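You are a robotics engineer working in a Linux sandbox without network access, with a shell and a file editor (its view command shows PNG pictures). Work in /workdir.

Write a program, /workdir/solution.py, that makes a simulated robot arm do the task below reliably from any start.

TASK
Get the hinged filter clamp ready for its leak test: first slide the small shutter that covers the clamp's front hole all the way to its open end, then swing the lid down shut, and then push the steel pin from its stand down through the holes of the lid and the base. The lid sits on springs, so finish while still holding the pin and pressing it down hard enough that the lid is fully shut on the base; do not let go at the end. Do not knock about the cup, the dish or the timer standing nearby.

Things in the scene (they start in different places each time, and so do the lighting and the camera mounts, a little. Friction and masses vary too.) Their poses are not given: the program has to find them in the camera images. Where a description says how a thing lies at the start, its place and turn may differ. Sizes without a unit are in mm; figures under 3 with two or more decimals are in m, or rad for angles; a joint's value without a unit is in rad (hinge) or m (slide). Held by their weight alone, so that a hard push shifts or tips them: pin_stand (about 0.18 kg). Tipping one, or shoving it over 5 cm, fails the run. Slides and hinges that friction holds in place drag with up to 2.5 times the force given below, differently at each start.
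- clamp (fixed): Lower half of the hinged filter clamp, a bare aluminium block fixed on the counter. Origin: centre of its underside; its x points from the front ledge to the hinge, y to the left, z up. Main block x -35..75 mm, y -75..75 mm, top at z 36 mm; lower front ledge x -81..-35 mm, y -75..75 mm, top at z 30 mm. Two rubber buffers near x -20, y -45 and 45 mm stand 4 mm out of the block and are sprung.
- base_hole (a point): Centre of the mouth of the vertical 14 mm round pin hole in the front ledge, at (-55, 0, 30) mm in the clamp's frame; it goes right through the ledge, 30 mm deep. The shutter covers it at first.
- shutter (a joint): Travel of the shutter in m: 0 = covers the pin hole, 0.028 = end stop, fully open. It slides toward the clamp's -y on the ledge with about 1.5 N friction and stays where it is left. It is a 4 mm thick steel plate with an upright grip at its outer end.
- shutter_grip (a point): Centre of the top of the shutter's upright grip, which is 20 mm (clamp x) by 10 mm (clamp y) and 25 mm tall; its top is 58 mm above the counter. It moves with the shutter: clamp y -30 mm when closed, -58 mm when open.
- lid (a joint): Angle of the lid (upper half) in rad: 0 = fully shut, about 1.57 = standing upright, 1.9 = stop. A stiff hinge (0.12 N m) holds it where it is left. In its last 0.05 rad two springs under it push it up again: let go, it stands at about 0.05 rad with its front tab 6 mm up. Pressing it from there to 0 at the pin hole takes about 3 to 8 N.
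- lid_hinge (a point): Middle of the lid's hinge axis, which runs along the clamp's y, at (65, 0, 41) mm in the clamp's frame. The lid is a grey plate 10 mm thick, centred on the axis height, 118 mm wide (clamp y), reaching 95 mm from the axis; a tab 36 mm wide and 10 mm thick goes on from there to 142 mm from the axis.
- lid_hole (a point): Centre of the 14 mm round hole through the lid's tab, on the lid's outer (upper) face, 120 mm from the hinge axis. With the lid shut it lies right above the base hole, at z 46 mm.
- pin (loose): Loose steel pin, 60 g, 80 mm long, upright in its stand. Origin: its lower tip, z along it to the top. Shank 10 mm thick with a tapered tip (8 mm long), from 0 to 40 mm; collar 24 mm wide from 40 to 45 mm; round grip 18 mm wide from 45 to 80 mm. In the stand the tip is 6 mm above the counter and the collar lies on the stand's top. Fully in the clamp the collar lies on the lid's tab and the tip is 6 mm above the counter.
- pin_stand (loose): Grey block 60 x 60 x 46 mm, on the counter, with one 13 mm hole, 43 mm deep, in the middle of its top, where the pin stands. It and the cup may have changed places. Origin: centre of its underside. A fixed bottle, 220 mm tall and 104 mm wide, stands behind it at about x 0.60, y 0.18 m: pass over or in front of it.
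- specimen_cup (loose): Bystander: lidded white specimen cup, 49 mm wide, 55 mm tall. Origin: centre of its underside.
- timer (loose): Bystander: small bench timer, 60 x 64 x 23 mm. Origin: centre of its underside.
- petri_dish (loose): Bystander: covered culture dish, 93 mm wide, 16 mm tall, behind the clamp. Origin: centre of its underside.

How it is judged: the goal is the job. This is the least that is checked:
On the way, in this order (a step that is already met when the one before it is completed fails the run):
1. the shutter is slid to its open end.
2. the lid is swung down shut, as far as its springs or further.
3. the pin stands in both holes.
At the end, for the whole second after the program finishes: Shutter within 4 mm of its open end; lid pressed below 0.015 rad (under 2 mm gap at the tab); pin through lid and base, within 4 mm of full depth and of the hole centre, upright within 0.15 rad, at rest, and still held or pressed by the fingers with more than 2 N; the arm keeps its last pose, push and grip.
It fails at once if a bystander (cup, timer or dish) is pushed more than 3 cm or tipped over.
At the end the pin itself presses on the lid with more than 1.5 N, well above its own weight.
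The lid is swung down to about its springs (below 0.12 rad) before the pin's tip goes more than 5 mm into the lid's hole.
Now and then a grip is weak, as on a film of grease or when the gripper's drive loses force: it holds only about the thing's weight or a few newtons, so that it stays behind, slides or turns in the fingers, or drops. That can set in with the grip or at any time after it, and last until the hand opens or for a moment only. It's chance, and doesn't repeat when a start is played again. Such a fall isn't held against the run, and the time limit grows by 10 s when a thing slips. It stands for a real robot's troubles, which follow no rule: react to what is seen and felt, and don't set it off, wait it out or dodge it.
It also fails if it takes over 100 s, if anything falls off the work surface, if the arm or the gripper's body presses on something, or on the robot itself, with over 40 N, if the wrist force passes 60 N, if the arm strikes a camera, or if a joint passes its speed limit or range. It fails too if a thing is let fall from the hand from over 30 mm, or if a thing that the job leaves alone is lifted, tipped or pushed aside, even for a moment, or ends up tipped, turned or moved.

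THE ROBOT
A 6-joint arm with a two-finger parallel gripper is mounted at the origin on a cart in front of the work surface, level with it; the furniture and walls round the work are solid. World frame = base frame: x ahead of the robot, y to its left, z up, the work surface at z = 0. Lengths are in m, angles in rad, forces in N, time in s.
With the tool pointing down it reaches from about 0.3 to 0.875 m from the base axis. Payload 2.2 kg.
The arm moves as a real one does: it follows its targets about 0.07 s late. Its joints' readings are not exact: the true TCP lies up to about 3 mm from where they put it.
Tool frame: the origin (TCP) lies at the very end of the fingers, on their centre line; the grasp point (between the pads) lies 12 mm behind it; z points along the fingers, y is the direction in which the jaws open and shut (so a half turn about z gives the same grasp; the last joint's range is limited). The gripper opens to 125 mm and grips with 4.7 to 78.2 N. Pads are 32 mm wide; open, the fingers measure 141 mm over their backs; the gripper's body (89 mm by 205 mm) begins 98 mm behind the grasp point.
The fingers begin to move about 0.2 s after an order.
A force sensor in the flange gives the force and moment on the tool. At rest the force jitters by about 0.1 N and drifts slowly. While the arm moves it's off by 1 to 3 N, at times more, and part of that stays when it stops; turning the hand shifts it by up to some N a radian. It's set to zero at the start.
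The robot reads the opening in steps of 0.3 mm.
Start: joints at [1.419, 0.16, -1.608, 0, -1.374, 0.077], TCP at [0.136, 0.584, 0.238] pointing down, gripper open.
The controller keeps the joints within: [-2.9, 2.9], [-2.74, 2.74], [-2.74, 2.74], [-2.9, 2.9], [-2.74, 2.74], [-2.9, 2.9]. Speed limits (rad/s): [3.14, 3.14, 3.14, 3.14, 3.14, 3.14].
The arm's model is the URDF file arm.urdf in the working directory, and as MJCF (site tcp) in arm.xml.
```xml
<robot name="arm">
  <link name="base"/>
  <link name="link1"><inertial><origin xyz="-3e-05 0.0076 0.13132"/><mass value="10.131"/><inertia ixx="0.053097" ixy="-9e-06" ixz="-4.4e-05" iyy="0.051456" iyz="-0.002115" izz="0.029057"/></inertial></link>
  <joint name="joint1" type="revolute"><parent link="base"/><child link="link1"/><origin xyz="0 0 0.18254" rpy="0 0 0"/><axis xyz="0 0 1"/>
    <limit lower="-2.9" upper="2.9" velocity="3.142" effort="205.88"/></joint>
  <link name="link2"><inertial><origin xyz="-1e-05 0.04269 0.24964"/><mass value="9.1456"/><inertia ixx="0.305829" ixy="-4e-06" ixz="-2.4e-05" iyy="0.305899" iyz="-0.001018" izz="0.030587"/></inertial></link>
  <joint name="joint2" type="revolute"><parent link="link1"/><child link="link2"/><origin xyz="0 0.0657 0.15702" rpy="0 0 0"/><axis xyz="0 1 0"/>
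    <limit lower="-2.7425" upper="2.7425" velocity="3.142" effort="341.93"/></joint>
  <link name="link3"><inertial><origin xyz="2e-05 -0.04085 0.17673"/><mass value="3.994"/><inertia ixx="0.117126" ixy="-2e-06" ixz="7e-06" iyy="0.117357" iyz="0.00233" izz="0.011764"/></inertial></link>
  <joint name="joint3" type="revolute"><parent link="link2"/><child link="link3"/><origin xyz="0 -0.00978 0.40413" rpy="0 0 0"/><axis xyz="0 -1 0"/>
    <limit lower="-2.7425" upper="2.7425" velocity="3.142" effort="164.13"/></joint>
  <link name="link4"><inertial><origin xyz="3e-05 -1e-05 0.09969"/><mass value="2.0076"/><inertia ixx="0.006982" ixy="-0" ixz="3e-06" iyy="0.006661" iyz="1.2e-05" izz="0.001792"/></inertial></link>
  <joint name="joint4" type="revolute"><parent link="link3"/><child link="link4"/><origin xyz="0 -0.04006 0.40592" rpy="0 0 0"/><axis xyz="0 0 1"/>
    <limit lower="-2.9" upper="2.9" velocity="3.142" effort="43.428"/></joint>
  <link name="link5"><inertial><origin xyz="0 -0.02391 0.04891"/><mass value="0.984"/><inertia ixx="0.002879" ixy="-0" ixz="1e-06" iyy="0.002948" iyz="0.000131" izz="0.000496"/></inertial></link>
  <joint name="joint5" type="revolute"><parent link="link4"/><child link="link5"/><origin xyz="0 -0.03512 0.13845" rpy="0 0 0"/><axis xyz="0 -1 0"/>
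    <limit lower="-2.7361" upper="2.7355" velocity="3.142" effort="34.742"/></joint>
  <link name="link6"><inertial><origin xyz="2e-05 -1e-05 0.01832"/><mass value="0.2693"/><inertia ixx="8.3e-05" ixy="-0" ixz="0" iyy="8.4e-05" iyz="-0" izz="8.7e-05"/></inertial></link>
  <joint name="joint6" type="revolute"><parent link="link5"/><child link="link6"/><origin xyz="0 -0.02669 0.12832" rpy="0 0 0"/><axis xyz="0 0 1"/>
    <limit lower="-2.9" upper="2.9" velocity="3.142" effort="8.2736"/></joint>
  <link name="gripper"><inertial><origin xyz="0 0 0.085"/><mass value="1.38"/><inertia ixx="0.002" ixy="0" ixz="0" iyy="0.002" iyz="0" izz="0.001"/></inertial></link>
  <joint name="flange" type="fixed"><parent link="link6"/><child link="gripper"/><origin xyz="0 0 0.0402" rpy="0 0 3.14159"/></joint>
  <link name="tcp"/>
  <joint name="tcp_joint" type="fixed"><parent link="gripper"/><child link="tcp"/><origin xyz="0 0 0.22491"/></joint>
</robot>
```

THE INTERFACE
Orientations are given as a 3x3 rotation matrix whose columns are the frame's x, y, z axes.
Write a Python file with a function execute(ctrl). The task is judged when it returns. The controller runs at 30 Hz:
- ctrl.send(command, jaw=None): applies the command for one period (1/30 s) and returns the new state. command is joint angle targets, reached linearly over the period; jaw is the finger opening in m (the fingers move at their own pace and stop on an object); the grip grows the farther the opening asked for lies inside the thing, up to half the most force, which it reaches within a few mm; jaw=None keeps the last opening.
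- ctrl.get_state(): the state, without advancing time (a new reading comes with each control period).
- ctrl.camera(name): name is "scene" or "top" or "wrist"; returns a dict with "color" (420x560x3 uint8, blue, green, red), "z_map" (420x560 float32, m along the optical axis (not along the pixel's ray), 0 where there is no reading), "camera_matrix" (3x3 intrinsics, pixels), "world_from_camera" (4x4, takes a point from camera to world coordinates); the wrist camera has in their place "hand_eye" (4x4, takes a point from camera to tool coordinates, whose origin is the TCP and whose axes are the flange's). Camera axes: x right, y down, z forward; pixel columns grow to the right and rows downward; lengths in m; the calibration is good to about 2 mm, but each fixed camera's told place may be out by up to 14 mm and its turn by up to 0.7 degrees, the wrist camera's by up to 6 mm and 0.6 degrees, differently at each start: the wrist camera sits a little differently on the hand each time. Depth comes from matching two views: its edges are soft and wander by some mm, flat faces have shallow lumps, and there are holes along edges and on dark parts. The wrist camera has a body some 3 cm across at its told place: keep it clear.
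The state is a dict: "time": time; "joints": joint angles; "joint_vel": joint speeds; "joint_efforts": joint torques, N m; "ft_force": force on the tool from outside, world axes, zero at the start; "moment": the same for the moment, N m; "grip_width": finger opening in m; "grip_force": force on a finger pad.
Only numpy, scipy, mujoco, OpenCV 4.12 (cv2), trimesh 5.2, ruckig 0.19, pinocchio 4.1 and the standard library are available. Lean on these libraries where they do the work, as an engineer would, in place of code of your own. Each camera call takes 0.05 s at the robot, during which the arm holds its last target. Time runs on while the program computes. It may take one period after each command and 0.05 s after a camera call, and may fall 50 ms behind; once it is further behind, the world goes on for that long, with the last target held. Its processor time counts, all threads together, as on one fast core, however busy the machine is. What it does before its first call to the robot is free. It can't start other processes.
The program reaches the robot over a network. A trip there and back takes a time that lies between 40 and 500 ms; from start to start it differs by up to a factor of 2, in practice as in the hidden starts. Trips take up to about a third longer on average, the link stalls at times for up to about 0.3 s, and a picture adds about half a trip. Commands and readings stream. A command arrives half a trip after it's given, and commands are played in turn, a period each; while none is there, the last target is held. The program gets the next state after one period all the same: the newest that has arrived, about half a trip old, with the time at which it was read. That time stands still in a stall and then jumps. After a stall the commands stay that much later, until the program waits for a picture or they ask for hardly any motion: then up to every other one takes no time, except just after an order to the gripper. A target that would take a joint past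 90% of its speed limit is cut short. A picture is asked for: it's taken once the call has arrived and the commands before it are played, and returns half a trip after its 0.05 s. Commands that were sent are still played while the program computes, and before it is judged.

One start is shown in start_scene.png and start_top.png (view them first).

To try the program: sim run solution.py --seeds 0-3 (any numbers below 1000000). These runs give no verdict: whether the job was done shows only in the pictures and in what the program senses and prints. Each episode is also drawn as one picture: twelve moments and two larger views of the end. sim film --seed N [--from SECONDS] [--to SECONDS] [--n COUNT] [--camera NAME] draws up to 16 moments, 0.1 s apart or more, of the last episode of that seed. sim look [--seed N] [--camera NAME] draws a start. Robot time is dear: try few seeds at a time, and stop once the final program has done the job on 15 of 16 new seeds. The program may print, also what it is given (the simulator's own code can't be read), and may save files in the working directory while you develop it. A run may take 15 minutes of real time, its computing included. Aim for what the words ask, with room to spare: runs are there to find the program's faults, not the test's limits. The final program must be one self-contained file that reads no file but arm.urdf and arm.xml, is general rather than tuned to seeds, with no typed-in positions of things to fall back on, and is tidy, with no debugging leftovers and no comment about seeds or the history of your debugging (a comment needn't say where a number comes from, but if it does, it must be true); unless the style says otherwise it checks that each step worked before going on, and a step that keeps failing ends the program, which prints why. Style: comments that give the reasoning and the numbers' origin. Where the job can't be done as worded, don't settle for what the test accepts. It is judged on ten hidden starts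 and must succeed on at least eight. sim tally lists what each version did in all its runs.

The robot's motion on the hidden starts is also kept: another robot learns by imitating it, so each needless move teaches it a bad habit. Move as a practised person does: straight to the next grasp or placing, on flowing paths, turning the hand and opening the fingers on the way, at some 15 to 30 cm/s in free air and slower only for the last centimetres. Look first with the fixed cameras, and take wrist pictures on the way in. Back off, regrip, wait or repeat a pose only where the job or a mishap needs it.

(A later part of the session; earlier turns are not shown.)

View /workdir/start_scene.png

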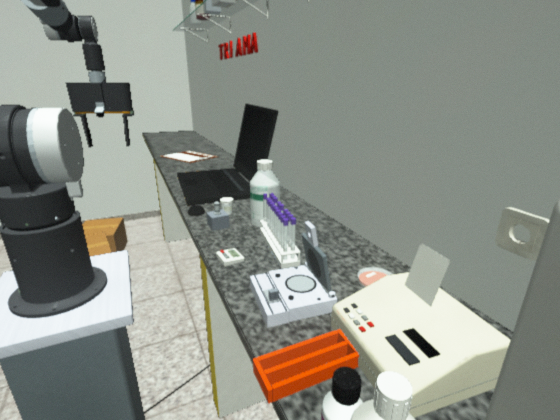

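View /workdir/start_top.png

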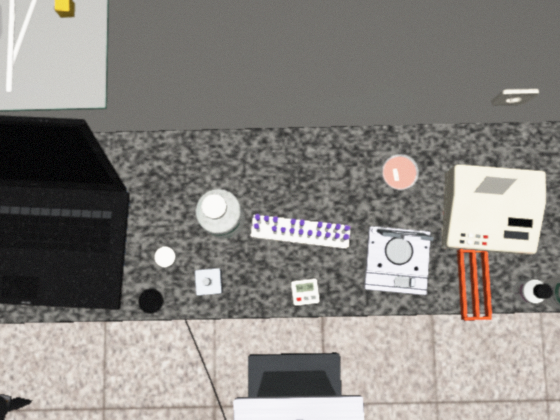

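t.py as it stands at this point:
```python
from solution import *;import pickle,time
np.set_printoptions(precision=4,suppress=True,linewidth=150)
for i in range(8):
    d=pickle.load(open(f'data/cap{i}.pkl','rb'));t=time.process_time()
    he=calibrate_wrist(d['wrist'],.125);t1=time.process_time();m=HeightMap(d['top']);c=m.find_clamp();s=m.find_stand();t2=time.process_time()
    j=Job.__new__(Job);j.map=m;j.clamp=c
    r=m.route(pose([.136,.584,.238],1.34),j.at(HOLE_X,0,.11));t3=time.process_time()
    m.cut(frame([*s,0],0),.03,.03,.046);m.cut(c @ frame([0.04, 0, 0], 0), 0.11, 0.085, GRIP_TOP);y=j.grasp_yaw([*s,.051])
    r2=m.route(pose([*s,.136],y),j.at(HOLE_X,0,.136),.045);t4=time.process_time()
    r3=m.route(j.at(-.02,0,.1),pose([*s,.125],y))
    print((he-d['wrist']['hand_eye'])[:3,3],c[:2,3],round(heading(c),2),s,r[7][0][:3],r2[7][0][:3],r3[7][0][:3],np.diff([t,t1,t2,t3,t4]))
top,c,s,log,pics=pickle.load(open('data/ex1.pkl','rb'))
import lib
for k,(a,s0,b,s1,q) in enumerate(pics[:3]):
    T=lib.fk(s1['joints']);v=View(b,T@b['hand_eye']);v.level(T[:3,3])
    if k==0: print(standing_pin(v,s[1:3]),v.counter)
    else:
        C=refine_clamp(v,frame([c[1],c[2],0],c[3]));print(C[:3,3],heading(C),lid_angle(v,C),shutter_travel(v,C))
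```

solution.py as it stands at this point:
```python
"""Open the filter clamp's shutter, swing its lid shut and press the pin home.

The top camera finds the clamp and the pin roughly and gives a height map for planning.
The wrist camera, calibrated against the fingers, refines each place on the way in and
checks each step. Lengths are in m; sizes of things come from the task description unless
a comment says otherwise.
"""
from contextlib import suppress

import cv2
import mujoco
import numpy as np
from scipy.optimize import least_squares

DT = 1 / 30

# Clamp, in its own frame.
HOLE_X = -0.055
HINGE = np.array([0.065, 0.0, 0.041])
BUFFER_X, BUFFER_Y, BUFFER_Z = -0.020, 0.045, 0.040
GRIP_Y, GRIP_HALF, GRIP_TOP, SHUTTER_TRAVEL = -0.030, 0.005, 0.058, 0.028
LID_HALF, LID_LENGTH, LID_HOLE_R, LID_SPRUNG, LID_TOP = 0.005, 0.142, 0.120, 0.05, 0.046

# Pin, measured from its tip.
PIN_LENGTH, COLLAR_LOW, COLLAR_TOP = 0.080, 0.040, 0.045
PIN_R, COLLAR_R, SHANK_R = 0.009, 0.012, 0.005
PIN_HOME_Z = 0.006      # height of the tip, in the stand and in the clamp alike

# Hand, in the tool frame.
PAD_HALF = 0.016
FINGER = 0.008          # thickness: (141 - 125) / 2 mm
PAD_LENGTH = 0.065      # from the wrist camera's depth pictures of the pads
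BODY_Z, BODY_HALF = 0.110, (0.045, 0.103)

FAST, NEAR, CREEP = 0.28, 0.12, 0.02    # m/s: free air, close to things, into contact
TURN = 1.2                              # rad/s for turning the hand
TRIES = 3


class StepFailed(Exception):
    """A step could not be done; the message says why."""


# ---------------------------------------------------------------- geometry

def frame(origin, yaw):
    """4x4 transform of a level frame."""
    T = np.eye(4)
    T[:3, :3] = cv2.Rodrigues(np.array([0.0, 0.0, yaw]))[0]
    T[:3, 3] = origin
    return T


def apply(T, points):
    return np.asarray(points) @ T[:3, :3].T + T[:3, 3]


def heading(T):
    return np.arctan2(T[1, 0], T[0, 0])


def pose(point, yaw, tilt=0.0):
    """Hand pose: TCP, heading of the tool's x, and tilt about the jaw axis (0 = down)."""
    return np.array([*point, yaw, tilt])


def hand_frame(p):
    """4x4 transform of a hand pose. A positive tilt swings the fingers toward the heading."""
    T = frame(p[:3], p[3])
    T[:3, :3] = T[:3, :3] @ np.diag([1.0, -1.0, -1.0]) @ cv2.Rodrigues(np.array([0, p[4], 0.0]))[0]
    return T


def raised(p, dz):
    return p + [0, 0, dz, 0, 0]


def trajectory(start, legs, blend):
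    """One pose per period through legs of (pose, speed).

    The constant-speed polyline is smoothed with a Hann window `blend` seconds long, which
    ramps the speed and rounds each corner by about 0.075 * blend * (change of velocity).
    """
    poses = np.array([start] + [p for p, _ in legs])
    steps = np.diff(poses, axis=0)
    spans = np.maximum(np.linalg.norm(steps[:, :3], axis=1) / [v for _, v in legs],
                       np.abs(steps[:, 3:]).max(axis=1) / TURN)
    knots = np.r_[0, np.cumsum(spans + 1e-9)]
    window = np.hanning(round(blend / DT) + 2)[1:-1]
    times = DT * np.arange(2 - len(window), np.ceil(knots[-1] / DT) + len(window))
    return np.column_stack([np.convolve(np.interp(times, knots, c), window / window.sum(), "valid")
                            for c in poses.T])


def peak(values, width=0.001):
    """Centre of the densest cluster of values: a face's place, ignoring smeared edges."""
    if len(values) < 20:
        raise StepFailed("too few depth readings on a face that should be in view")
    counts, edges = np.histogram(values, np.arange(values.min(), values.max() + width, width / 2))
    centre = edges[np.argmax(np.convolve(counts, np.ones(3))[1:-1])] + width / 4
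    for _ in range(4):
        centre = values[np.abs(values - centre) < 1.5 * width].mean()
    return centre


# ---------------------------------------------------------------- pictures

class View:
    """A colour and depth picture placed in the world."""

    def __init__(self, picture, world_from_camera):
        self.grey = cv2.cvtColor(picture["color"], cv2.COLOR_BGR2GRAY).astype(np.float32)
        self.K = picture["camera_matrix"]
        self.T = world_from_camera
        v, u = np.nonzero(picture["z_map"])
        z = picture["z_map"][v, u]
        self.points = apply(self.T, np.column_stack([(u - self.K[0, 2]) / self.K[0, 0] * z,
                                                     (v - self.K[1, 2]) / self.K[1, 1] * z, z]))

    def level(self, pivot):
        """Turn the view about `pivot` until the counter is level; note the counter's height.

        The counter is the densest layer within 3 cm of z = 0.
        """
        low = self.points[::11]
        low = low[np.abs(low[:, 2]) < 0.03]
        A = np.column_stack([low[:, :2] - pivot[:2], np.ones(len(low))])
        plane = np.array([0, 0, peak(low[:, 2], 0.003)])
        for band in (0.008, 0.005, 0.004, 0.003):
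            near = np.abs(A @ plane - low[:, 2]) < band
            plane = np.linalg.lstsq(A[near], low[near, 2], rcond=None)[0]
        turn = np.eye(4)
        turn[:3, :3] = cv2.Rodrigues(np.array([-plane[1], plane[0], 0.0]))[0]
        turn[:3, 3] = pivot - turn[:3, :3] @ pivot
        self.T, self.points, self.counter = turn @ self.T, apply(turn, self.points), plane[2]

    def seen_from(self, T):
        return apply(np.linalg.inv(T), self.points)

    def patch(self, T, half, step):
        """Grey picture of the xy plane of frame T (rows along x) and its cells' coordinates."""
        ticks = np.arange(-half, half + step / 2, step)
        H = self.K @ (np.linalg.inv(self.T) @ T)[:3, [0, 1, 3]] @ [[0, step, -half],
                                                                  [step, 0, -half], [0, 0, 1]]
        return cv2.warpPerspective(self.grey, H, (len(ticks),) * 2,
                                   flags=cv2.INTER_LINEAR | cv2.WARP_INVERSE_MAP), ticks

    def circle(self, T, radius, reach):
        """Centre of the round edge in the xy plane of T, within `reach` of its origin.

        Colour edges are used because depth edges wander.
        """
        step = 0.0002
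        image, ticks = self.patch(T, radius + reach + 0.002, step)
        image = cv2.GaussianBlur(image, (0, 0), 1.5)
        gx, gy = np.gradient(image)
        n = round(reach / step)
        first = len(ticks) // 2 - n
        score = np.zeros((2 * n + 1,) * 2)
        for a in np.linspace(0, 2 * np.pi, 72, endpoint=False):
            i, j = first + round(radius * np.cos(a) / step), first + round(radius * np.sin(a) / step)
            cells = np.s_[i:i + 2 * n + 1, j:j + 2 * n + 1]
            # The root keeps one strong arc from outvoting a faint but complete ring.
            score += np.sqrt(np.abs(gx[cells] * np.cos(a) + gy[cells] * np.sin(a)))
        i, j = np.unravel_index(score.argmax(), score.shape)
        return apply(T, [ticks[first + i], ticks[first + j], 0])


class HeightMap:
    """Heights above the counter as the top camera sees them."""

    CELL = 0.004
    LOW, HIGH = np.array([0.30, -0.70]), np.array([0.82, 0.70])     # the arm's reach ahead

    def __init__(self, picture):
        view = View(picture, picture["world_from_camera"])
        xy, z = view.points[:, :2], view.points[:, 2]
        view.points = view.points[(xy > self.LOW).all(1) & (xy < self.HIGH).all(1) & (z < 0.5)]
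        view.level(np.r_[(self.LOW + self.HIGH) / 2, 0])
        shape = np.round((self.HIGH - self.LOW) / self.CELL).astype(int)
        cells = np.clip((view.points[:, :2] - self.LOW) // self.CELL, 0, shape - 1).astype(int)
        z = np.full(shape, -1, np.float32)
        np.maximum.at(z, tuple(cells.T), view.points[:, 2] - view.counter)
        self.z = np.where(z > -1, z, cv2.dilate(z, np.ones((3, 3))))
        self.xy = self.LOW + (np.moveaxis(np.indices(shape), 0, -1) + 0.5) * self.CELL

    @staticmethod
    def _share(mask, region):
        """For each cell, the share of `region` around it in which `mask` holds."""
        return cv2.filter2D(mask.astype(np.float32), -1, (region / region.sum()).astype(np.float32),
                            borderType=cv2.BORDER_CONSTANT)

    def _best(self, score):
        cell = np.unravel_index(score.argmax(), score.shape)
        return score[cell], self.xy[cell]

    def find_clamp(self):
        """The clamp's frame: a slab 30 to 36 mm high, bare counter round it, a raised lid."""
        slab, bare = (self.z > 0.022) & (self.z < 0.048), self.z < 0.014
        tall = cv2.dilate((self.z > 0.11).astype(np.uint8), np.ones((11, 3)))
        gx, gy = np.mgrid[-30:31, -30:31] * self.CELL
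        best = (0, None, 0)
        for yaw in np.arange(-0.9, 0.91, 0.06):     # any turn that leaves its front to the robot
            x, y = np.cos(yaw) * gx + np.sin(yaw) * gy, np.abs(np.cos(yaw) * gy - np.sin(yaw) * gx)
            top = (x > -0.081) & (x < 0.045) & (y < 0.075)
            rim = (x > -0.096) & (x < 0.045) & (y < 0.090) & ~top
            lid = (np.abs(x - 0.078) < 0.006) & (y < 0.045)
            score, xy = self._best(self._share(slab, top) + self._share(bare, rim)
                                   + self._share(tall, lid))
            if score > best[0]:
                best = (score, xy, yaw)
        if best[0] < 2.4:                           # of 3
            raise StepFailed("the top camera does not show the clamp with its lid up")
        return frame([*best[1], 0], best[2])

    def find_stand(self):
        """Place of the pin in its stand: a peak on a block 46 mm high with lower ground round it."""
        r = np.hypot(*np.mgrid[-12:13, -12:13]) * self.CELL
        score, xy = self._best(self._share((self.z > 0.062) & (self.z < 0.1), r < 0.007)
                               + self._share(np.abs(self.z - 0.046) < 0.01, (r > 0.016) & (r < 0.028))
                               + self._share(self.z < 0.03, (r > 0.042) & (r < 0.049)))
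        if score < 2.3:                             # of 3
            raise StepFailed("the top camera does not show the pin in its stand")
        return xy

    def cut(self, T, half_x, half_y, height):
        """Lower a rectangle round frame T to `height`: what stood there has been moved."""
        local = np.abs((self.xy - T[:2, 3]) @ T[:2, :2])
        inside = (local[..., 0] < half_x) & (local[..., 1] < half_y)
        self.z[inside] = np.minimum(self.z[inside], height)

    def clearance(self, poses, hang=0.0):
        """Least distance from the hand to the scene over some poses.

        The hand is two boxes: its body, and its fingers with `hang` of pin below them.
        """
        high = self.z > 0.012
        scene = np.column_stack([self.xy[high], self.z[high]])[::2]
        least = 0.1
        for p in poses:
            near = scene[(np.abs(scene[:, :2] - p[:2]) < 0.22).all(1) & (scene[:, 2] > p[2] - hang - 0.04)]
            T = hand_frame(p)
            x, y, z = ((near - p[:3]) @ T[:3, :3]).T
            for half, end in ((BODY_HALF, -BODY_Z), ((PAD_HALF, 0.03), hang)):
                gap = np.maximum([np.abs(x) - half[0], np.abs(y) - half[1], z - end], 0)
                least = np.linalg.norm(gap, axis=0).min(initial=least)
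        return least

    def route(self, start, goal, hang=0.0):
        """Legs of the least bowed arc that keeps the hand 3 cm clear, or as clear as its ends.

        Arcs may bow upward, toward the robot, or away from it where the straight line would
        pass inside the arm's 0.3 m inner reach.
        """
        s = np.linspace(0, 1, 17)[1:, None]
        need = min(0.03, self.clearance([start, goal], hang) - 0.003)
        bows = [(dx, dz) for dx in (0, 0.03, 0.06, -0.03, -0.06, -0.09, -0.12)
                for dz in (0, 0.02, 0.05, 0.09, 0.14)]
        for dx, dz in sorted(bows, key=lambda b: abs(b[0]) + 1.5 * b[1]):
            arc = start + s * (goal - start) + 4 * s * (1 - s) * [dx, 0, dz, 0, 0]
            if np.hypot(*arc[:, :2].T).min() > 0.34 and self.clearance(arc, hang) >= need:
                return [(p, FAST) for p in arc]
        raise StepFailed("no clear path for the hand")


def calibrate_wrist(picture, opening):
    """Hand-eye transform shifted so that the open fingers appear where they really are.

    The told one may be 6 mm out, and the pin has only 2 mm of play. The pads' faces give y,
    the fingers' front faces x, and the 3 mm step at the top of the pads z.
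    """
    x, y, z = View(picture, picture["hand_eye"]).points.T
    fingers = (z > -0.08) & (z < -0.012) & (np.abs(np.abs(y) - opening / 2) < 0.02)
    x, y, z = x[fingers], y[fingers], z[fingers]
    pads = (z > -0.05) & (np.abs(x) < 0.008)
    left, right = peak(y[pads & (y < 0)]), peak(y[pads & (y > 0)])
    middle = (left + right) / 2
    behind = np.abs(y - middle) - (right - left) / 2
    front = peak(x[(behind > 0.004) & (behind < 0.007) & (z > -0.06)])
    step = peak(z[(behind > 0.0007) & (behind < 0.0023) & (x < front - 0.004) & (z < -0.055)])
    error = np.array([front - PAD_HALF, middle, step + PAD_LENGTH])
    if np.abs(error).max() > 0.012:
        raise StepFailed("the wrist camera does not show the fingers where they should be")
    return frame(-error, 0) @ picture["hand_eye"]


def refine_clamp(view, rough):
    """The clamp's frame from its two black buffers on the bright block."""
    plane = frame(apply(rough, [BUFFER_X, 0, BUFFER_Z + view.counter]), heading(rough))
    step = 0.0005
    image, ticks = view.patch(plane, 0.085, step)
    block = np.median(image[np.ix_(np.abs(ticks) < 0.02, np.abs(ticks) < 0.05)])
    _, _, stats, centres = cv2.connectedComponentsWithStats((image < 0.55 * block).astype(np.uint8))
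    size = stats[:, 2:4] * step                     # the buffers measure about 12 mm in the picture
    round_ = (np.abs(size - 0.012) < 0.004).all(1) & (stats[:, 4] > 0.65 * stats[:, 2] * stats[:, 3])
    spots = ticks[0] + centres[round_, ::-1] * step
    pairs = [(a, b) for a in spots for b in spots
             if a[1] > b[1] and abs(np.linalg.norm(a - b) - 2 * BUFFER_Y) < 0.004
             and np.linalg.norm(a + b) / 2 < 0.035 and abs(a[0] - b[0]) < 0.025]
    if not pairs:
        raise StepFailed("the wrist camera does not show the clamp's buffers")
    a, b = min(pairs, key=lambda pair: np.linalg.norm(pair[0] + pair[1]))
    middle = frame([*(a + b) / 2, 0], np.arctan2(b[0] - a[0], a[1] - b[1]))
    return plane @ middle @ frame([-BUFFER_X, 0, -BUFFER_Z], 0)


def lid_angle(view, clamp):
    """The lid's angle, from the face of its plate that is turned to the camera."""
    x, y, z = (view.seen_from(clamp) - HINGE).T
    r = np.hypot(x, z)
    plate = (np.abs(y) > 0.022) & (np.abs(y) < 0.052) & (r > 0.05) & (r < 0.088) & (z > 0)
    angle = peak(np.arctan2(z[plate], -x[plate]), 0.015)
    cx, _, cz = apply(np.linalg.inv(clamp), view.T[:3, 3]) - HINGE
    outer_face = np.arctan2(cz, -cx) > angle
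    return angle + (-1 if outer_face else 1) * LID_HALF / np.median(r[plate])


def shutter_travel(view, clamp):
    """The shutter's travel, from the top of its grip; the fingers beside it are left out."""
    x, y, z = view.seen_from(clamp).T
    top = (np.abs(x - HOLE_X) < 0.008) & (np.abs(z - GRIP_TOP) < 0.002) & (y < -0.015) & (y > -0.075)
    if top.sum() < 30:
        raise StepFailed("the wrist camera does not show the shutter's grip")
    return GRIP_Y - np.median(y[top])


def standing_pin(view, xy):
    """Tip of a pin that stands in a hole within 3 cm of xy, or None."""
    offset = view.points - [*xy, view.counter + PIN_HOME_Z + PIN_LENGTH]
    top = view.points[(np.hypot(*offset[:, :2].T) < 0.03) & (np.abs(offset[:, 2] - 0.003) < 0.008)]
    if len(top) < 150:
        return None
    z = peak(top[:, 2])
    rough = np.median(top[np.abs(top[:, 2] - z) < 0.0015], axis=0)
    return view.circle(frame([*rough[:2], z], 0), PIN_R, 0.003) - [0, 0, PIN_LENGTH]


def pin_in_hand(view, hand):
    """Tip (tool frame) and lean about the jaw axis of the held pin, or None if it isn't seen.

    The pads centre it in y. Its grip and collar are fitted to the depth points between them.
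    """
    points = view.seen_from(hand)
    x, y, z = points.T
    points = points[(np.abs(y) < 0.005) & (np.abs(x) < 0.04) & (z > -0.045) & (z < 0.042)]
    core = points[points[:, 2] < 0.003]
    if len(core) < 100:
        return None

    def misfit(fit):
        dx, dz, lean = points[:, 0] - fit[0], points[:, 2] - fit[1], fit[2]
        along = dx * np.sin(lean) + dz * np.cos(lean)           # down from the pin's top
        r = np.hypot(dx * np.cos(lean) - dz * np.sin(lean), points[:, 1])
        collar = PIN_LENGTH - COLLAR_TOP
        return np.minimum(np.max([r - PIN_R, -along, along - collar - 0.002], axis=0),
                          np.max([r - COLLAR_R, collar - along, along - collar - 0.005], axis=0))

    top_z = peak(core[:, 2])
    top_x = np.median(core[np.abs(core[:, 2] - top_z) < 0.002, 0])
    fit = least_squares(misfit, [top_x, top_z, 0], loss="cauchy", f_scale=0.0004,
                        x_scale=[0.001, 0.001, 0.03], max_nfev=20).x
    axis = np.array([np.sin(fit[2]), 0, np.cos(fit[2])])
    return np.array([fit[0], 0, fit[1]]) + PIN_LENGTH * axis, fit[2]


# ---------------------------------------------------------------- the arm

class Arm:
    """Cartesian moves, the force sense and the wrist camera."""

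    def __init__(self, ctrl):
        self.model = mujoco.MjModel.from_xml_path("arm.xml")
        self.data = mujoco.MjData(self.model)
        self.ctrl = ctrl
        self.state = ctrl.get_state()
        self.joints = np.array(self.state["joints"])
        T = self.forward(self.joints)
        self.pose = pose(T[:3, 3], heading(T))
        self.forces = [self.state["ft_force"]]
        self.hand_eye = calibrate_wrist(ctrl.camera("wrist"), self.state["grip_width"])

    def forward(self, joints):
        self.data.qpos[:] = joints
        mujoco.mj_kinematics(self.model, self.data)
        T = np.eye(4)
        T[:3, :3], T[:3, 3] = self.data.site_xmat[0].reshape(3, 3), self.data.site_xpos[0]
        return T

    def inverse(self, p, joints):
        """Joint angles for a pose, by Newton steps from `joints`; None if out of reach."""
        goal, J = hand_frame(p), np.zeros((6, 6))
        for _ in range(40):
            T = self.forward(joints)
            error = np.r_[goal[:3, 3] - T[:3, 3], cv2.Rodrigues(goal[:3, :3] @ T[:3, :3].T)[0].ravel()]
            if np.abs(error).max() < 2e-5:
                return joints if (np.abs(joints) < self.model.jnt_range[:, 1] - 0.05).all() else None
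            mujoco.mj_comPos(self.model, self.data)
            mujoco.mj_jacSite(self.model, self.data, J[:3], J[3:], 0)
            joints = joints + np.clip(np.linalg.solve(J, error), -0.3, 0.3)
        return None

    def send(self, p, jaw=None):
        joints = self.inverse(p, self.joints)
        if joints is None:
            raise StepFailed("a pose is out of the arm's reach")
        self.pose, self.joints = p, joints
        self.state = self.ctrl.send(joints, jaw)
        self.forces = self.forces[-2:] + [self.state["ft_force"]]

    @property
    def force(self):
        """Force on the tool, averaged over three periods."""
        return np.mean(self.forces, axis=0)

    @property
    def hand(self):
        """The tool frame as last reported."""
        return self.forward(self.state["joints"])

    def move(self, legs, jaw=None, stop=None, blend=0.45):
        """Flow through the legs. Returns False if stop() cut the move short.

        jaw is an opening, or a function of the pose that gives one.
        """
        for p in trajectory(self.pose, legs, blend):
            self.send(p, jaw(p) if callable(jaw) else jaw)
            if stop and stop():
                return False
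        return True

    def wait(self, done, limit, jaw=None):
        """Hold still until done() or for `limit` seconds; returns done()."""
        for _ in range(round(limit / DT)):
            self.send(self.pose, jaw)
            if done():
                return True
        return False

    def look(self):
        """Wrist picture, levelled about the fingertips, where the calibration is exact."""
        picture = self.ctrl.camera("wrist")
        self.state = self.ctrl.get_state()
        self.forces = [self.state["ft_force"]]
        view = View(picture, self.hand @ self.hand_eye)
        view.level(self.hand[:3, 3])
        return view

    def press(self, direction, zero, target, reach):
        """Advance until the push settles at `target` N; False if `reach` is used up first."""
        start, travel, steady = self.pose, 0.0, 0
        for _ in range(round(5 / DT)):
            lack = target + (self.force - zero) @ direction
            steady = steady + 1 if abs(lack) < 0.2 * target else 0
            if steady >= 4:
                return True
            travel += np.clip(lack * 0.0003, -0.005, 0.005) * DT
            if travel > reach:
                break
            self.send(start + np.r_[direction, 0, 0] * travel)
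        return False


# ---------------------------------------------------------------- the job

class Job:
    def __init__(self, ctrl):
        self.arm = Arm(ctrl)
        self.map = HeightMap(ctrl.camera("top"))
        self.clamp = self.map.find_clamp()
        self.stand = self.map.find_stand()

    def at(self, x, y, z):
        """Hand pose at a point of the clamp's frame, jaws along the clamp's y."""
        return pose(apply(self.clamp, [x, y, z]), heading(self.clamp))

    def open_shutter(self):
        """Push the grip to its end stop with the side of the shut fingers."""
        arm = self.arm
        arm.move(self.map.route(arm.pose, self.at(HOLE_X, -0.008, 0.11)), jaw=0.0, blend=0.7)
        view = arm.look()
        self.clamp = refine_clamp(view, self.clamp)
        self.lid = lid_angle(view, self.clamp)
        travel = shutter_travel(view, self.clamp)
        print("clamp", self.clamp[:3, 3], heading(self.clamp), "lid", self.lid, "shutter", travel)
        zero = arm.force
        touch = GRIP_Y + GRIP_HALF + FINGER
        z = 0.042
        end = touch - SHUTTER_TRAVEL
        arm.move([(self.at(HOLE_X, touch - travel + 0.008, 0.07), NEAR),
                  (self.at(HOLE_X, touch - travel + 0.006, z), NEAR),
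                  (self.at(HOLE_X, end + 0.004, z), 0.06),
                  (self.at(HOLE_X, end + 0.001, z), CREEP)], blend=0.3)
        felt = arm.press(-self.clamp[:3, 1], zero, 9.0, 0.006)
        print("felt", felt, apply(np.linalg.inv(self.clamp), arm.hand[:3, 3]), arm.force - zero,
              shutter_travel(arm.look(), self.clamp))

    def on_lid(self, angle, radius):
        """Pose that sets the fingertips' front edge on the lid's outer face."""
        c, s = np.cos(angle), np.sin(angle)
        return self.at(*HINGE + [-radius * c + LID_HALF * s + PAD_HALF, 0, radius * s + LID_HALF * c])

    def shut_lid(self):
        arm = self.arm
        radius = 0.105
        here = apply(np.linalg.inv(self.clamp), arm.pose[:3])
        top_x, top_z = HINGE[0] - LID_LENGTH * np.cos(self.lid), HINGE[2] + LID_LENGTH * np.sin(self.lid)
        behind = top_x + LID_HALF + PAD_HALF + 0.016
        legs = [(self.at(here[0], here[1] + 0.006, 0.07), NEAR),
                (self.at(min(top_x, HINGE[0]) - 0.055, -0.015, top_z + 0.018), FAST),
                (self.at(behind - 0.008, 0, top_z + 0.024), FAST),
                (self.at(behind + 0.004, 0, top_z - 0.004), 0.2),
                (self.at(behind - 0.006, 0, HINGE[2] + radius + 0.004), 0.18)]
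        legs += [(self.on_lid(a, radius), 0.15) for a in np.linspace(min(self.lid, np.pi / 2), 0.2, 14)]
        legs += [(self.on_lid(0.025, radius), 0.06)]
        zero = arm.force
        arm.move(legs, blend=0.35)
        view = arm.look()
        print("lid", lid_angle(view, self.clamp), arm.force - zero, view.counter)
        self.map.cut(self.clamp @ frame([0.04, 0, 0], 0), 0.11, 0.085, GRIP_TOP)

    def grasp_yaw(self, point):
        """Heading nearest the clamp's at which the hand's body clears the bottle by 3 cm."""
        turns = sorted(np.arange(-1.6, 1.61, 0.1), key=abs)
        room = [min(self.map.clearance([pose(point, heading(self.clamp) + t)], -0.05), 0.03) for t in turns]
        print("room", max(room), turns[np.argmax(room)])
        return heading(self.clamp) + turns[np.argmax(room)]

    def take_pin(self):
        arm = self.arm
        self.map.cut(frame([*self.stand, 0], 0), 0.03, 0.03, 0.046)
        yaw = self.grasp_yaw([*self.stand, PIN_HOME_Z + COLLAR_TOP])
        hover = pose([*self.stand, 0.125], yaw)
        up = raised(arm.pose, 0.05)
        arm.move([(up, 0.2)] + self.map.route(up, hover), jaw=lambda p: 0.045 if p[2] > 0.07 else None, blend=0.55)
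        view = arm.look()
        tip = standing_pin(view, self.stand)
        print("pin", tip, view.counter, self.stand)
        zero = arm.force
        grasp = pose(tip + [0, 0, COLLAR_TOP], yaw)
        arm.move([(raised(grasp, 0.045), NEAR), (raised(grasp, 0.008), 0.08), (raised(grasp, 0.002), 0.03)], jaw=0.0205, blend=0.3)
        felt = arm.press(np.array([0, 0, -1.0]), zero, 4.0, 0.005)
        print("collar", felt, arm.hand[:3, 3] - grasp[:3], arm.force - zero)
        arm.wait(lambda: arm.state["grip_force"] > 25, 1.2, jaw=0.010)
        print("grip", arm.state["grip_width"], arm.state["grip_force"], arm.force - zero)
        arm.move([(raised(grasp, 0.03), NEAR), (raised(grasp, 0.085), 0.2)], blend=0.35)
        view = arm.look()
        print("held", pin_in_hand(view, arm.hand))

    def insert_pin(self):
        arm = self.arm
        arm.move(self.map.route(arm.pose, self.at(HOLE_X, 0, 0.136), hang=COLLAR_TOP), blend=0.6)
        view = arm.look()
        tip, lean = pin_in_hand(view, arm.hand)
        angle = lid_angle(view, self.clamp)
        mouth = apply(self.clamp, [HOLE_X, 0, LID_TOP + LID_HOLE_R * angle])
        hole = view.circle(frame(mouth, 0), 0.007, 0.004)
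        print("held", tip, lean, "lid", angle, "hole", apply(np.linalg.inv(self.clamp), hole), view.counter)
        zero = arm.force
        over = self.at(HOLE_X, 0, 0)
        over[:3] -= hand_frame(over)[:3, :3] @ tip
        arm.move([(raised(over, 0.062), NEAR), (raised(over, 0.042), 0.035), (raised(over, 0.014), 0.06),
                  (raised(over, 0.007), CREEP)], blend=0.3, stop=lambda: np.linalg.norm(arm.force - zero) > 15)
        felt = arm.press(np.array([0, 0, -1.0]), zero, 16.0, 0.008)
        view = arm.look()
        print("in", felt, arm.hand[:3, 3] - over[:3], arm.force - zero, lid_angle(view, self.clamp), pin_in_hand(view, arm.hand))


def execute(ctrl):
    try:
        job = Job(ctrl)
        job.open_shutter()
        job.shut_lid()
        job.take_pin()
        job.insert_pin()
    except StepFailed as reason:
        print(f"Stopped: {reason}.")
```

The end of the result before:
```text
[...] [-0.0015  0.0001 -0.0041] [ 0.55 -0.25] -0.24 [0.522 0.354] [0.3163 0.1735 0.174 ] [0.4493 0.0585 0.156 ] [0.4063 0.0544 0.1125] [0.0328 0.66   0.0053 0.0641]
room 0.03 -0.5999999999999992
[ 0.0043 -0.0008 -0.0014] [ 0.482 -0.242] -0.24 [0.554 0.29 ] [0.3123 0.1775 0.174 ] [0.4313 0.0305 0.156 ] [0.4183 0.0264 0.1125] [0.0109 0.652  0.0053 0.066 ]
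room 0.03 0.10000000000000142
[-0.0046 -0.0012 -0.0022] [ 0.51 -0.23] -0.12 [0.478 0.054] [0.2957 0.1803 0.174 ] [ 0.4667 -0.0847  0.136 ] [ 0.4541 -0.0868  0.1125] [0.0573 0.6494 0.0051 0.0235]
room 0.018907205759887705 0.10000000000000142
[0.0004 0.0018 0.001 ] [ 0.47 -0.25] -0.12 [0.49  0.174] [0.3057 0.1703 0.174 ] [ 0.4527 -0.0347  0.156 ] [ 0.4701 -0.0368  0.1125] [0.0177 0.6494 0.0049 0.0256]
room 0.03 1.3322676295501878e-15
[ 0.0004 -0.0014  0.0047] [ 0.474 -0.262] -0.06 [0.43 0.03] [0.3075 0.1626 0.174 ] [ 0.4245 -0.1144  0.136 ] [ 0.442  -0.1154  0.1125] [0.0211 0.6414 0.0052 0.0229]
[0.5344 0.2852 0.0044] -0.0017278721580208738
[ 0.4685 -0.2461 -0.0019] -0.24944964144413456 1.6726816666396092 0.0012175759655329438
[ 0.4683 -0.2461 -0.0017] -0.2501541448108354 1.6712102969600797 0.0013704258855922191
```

```bash
cd /workdir; python - <<'E'
s=open('solution.py').read()
a=s.index('    def _best(self');b=s.index('    def cut(self')
s=s[:a]+'''    def find_clamp(self):
        """The clamp's frame: a slab 30 to 36 mm high, bare counter round it, a raised lid.

        The whole map is searched at half resolution, then the best spot at full resolution.
        """
        tall = cv2.dilate((self.z > 0.11).astype(np.uint8), np.ones((11, 3)))

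        def search(cells, stride, yaws):
            z = self.z[cells]
            gx, gy = np.mgrid[-30:31:stride, -30:31:stride] * self.CELL
            for yaw in yaws:
                x, y = np.cos(yaw) * gx + np.sin(yaw) * gy, np.abs(np.cos(yaw) * gy - np.sin(yaw) * gx)
                top = (x > -0.081) & (x < 0.045) & (y < 0.075)
                rim = (x > -0.096) & (x < 0.045) & (y < 0.090) & ~top
                lid = (np.abs(x - 0.078) < 0.006) & (y < 0.045)
                score = (share((z > 0.022) & (z < 0.048), top) + share(z < 0.014, rim)
                         + share(tall[cells], lid))
                yield score.max(), *self.xy[cells].reshape(-1, 2)[score.argmax()], yaw

        # Any turn that leaves its front toward the robot.
        _, x, y, yaw = max(search(np.s_[::2, ::2], 2, np.linspace(-0.9, 0.9, 13)))
        i, j = (([x, y] - self.LOW) // self.CELL).astype(int)
        score, x, y, yaw = max(search(np.s_[max(i - 35, 0):i + 35, max(j - 35, 0):j + 35], 1,
                                      yaw + np.linspace(-0.12, 0.12, 7)))
        if score < 2.4:                             # of 3
            raise StepFailed("the top camera does not show the clamp with its lid up")
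        return frame([x, y, 0], yaw)

    def find_stand(self):
        """Place of the pin in its stand: a peak on a block 46 mm high with lower ground round it."""
        r = np.hypot(*np.mgrid[-12:13, -12:13]) * self.CELL
        score = (share((self.z > 0.062) & (self.z < 0.1), r < 0.007)
                 + share(np.abs(self.z - 0.046) < 0.01, (r > 0.016) & (r < 0.028))
                 + share(self.z < 0.03, (r > 0.042) & (r < 0.049)))
        if score.max() < 2.3:                       # of 3
            raise StepFailed("the top camera does not show the pin in its stand")
        return self.xy.reshape(-1, 2)[score.argmax()].copy()

'''+s[b:]
a=s.index('    @staticmethod');b=s.index('    def find_clamp')
s=s[:a]+s[b:]
s=s.replace('''# ---------------------------------------------------------------- pictures
''','''def share(mask, region):
    """For each cell of a grid, the share of `region` around it in which `mask` holds."""
    return cv2.filter2D(mask.astype(np.float32), -1, (region / region.sum()).astype(np.float32),
                        borderType=cv2.BORDER_CONSTANT)


# ---------------------------------------------------------------- pictures
''')
s=s.replace('''        self.clamp = refine_clamp(view, self.clamp)
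''','''        rough, self.clamp = self.clamp, refine_clamp(view, self.clamp)
        # The top camera's error is much the same all over the counter.
        shift = (self.clamp - rough)[:2, 3]
        self.map.xy += shift
        self.stand += shift
''')
open('solution.py','w').write(s)
E
python t.py | grep -v room; cat > run.sh <<'E'
cat solution.py hook.py > dev.py; sim run dev.py --seeds $1
E
sh run.sh 2
```

```text
[0.0022 0.0042 0.0012] [ 0.478 -0.206] 0.26 [0.49  0.286] [0.3104 0.1819 0.174 ] [0.4574 0.0329 0.136 ] [0.4743 0.0374 0.1125] [0.0285 0.3458 0.0278 0.0779]
[ 0.0032 -0.0014  0.0018] [ 0.522 -0.258] -0.3 [0.454 0.19 ] [0.3027 0.1711 0.174 ] [ 0.4617 -0.0259  0.136 ] [ 0.4484 -0.031   0.1125] [0.0207 0.3267 0.0172 0.0969]
[-0.0003 -0.      0.0034] [ 0.482 -0.262] 0.07 [0.454 0.098] [0.3116 0.1591 0.174 ] [ 0.4406 -0.0839  0.136 ] [ 0.458  -0.0827  0.1125] [0.0234 0.3454 0.0174 0.0929]
[-0.0015  0.0001 -0.0041] [ 0.554 -0.254] -0.27 [0.522 0.354] [0.3185 0.1723 0.174 ] [0.4215 0.0573 0.156 ] [0.4084 0.0527 0.1125] [0.0363 0.3215 0.0292 0.1797]
[ 0.0043 -0.0008 -0.0014] [ 0.482 -0.242] -0.22 [0.554 0.29 ] [0.3122 0.177  0.174 ] [0.4312 0.03   0.156 ] [0.4182 0.0262 0.1125] [0.0284 0.3211 0.029  0.1637]
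[-0.0046 -0.0012 -0.0022] [ 0.51 -0.23] -0.11 [0.478 0.054] [0.2957 0.18   0.174 ] [ 0.4667 -0.085   0.136 ] [ 0.4541 -0.0869  0.1125] [0.0196 0.3323 0.0168 0.0978]
[0.0004 0.0018 0.001 ] [ 0.47 -0.25] -0.15 [0.49  0.174] [0.3058 0.1711 0.174 ] [ 0.4528 -0.0339  0.156 ] [ 0.4701 -0.0365  0.1125] [0.0272 0.3342 0.0169 0.1064]
[ 0.0004 -0.0014  0.0047] [ 0.474 -0.262] -0.08 [0.43 0.03] [0.3076 0.1632 0.174 ] [ 0.4246 -0.1138  0.136 ] [ 0.442  -0.1152  0.1125] [0.0514 0.3369 0.0148 0.0968]
[0.5344 0.2852 0.0044] -0.0017278721580208738
[ 0.4685 -0.2461 -0.0019] -0.24944964144413456 1.6726816666396092 0.0012175759655329438
[ 0.4683 -0.2461 -0.0017] -0.2501541448108354 1.6712102969600797 0.0013704258855922191
seed 2: ran (28.93 s, 0.26 s of it while the program computed)
  peaks (forces smoothed over 0.04 s; joint_speed as a share of its limit): {'wrist_N': 15.71, 'joint_speed': 0.32}
  printed:
    clamp [ 0.4728 -0.2465 -0.0002] -0.2499501677162335 lid 1.6721156123482657 shutter 0.0010944508002191933
    felt True [-0.0553 -0.0442  0.0419] [-0.4102  7.9152 -0.9485] 0.028366172017909835
    lid 0.03536478685281262 [-1.8173 -9.9879  6.6141] -2.539064208605633e-05
    room 0.03 -0.5999999999999992
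    pin [0.5385 0.2855 0.006 ] -0.0001947033770725125 [0.5448 0.2855]
    collar True [ 0.      0.0001 -0.0011] [-0.9338  0.497   3.9531]
    grip 0.01742 44.56976406276226 [-0.5937  0.6787  6.2983]
    held (array([-0.0001,  0.    ,  0.0456]), np.float64(-0.0009428782212232495))
    held [-0.0001  0.      0.0456] -0.0025643372132192767 lid 0.043373652720923334 hole [-0.0547  0.0003  0.0512] -0.00024348455202807148
    in True [ 0.0009 -0.0006  0.0062] [-3.2279  1.3031 15.6149] 0.0011394082301545844 (array([0.0008, 0.    , 0.0457]), np.float64(0.01226200962888834))
    data/r78e1.pkl
seed 2 drawn, picture: /workdir/pics/film_11_2.png
1 run
```

```bash
cd /workdir; cat > show.py <<'E'
import sys,pickle,cv2,numpy as np,lib
log,pics=pickle.load(open(sys.argv[1],'rb'))
ims=[cv2.putText(p['color'][60:360,100:460].copy(),'%.1f'%s['time'],(5,20),0,.7,(0,255,255),2) for n,p,s in pics[2:] if n=='wrist']
while len(ims)%4: ims.append(0*ims[0])
top=np.vstack([np.hstack(ims[i:i+4]) for i in range(0,len(ims),4)])
t=np.array([s['time'] for *_,s in log]);F=np.array([s['ft_force'] for *_,s in log]);P=np.array([lib.fk(s['joints'])[:3,3] for *_,s in log])
g=np.array([[s['grip_width']*1e3,s['grip_force']] for *_,s in log]);v=np.r_[0,0,0,np.linalg.norm(P[3:]-P[:-3],axis=1)/np.maximum(t[3:]-t[:-3],1e-3)]
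def plot(Y,lo,hi,st):
    im=np.full((230,1440,3),255,'u1');X=t/t[-1]*1430;f=lambda y:225-(y-lo)/(hi-lo)*220
    for y in np.arange(lo,hi,st): cv2.line(im,(0,int(f(y))),(1440,int(f(y))),(220,)*3);cv2.putText(im,'%g'%y,(0,int(f(y))),0,.4,0)
    for x in range(0,int(t[-1]),2): cv2.putText(im,str(x),(int(x/t[-1]*1430),228),0,.4,0)
    for y,c in zip(Y.T,[(0,0,255),(0,160,0),(255,0,0)]): cv2.polylines(im,[np.c_[X,f(y)].astype('i4')],0,c,1,cv2.LINE_AA)
    return im
cv2.imwrite('a.png',np.vstack([top,plot(F,-15,25,5),plot(g,0,60,10),plot(np.c_[v*100,P[:,2]*100],0,35,5)]))
E
python show.py data/r78e1.pkl
```

View /workdir/a.png

View /workdir/pics/film_11_2.png

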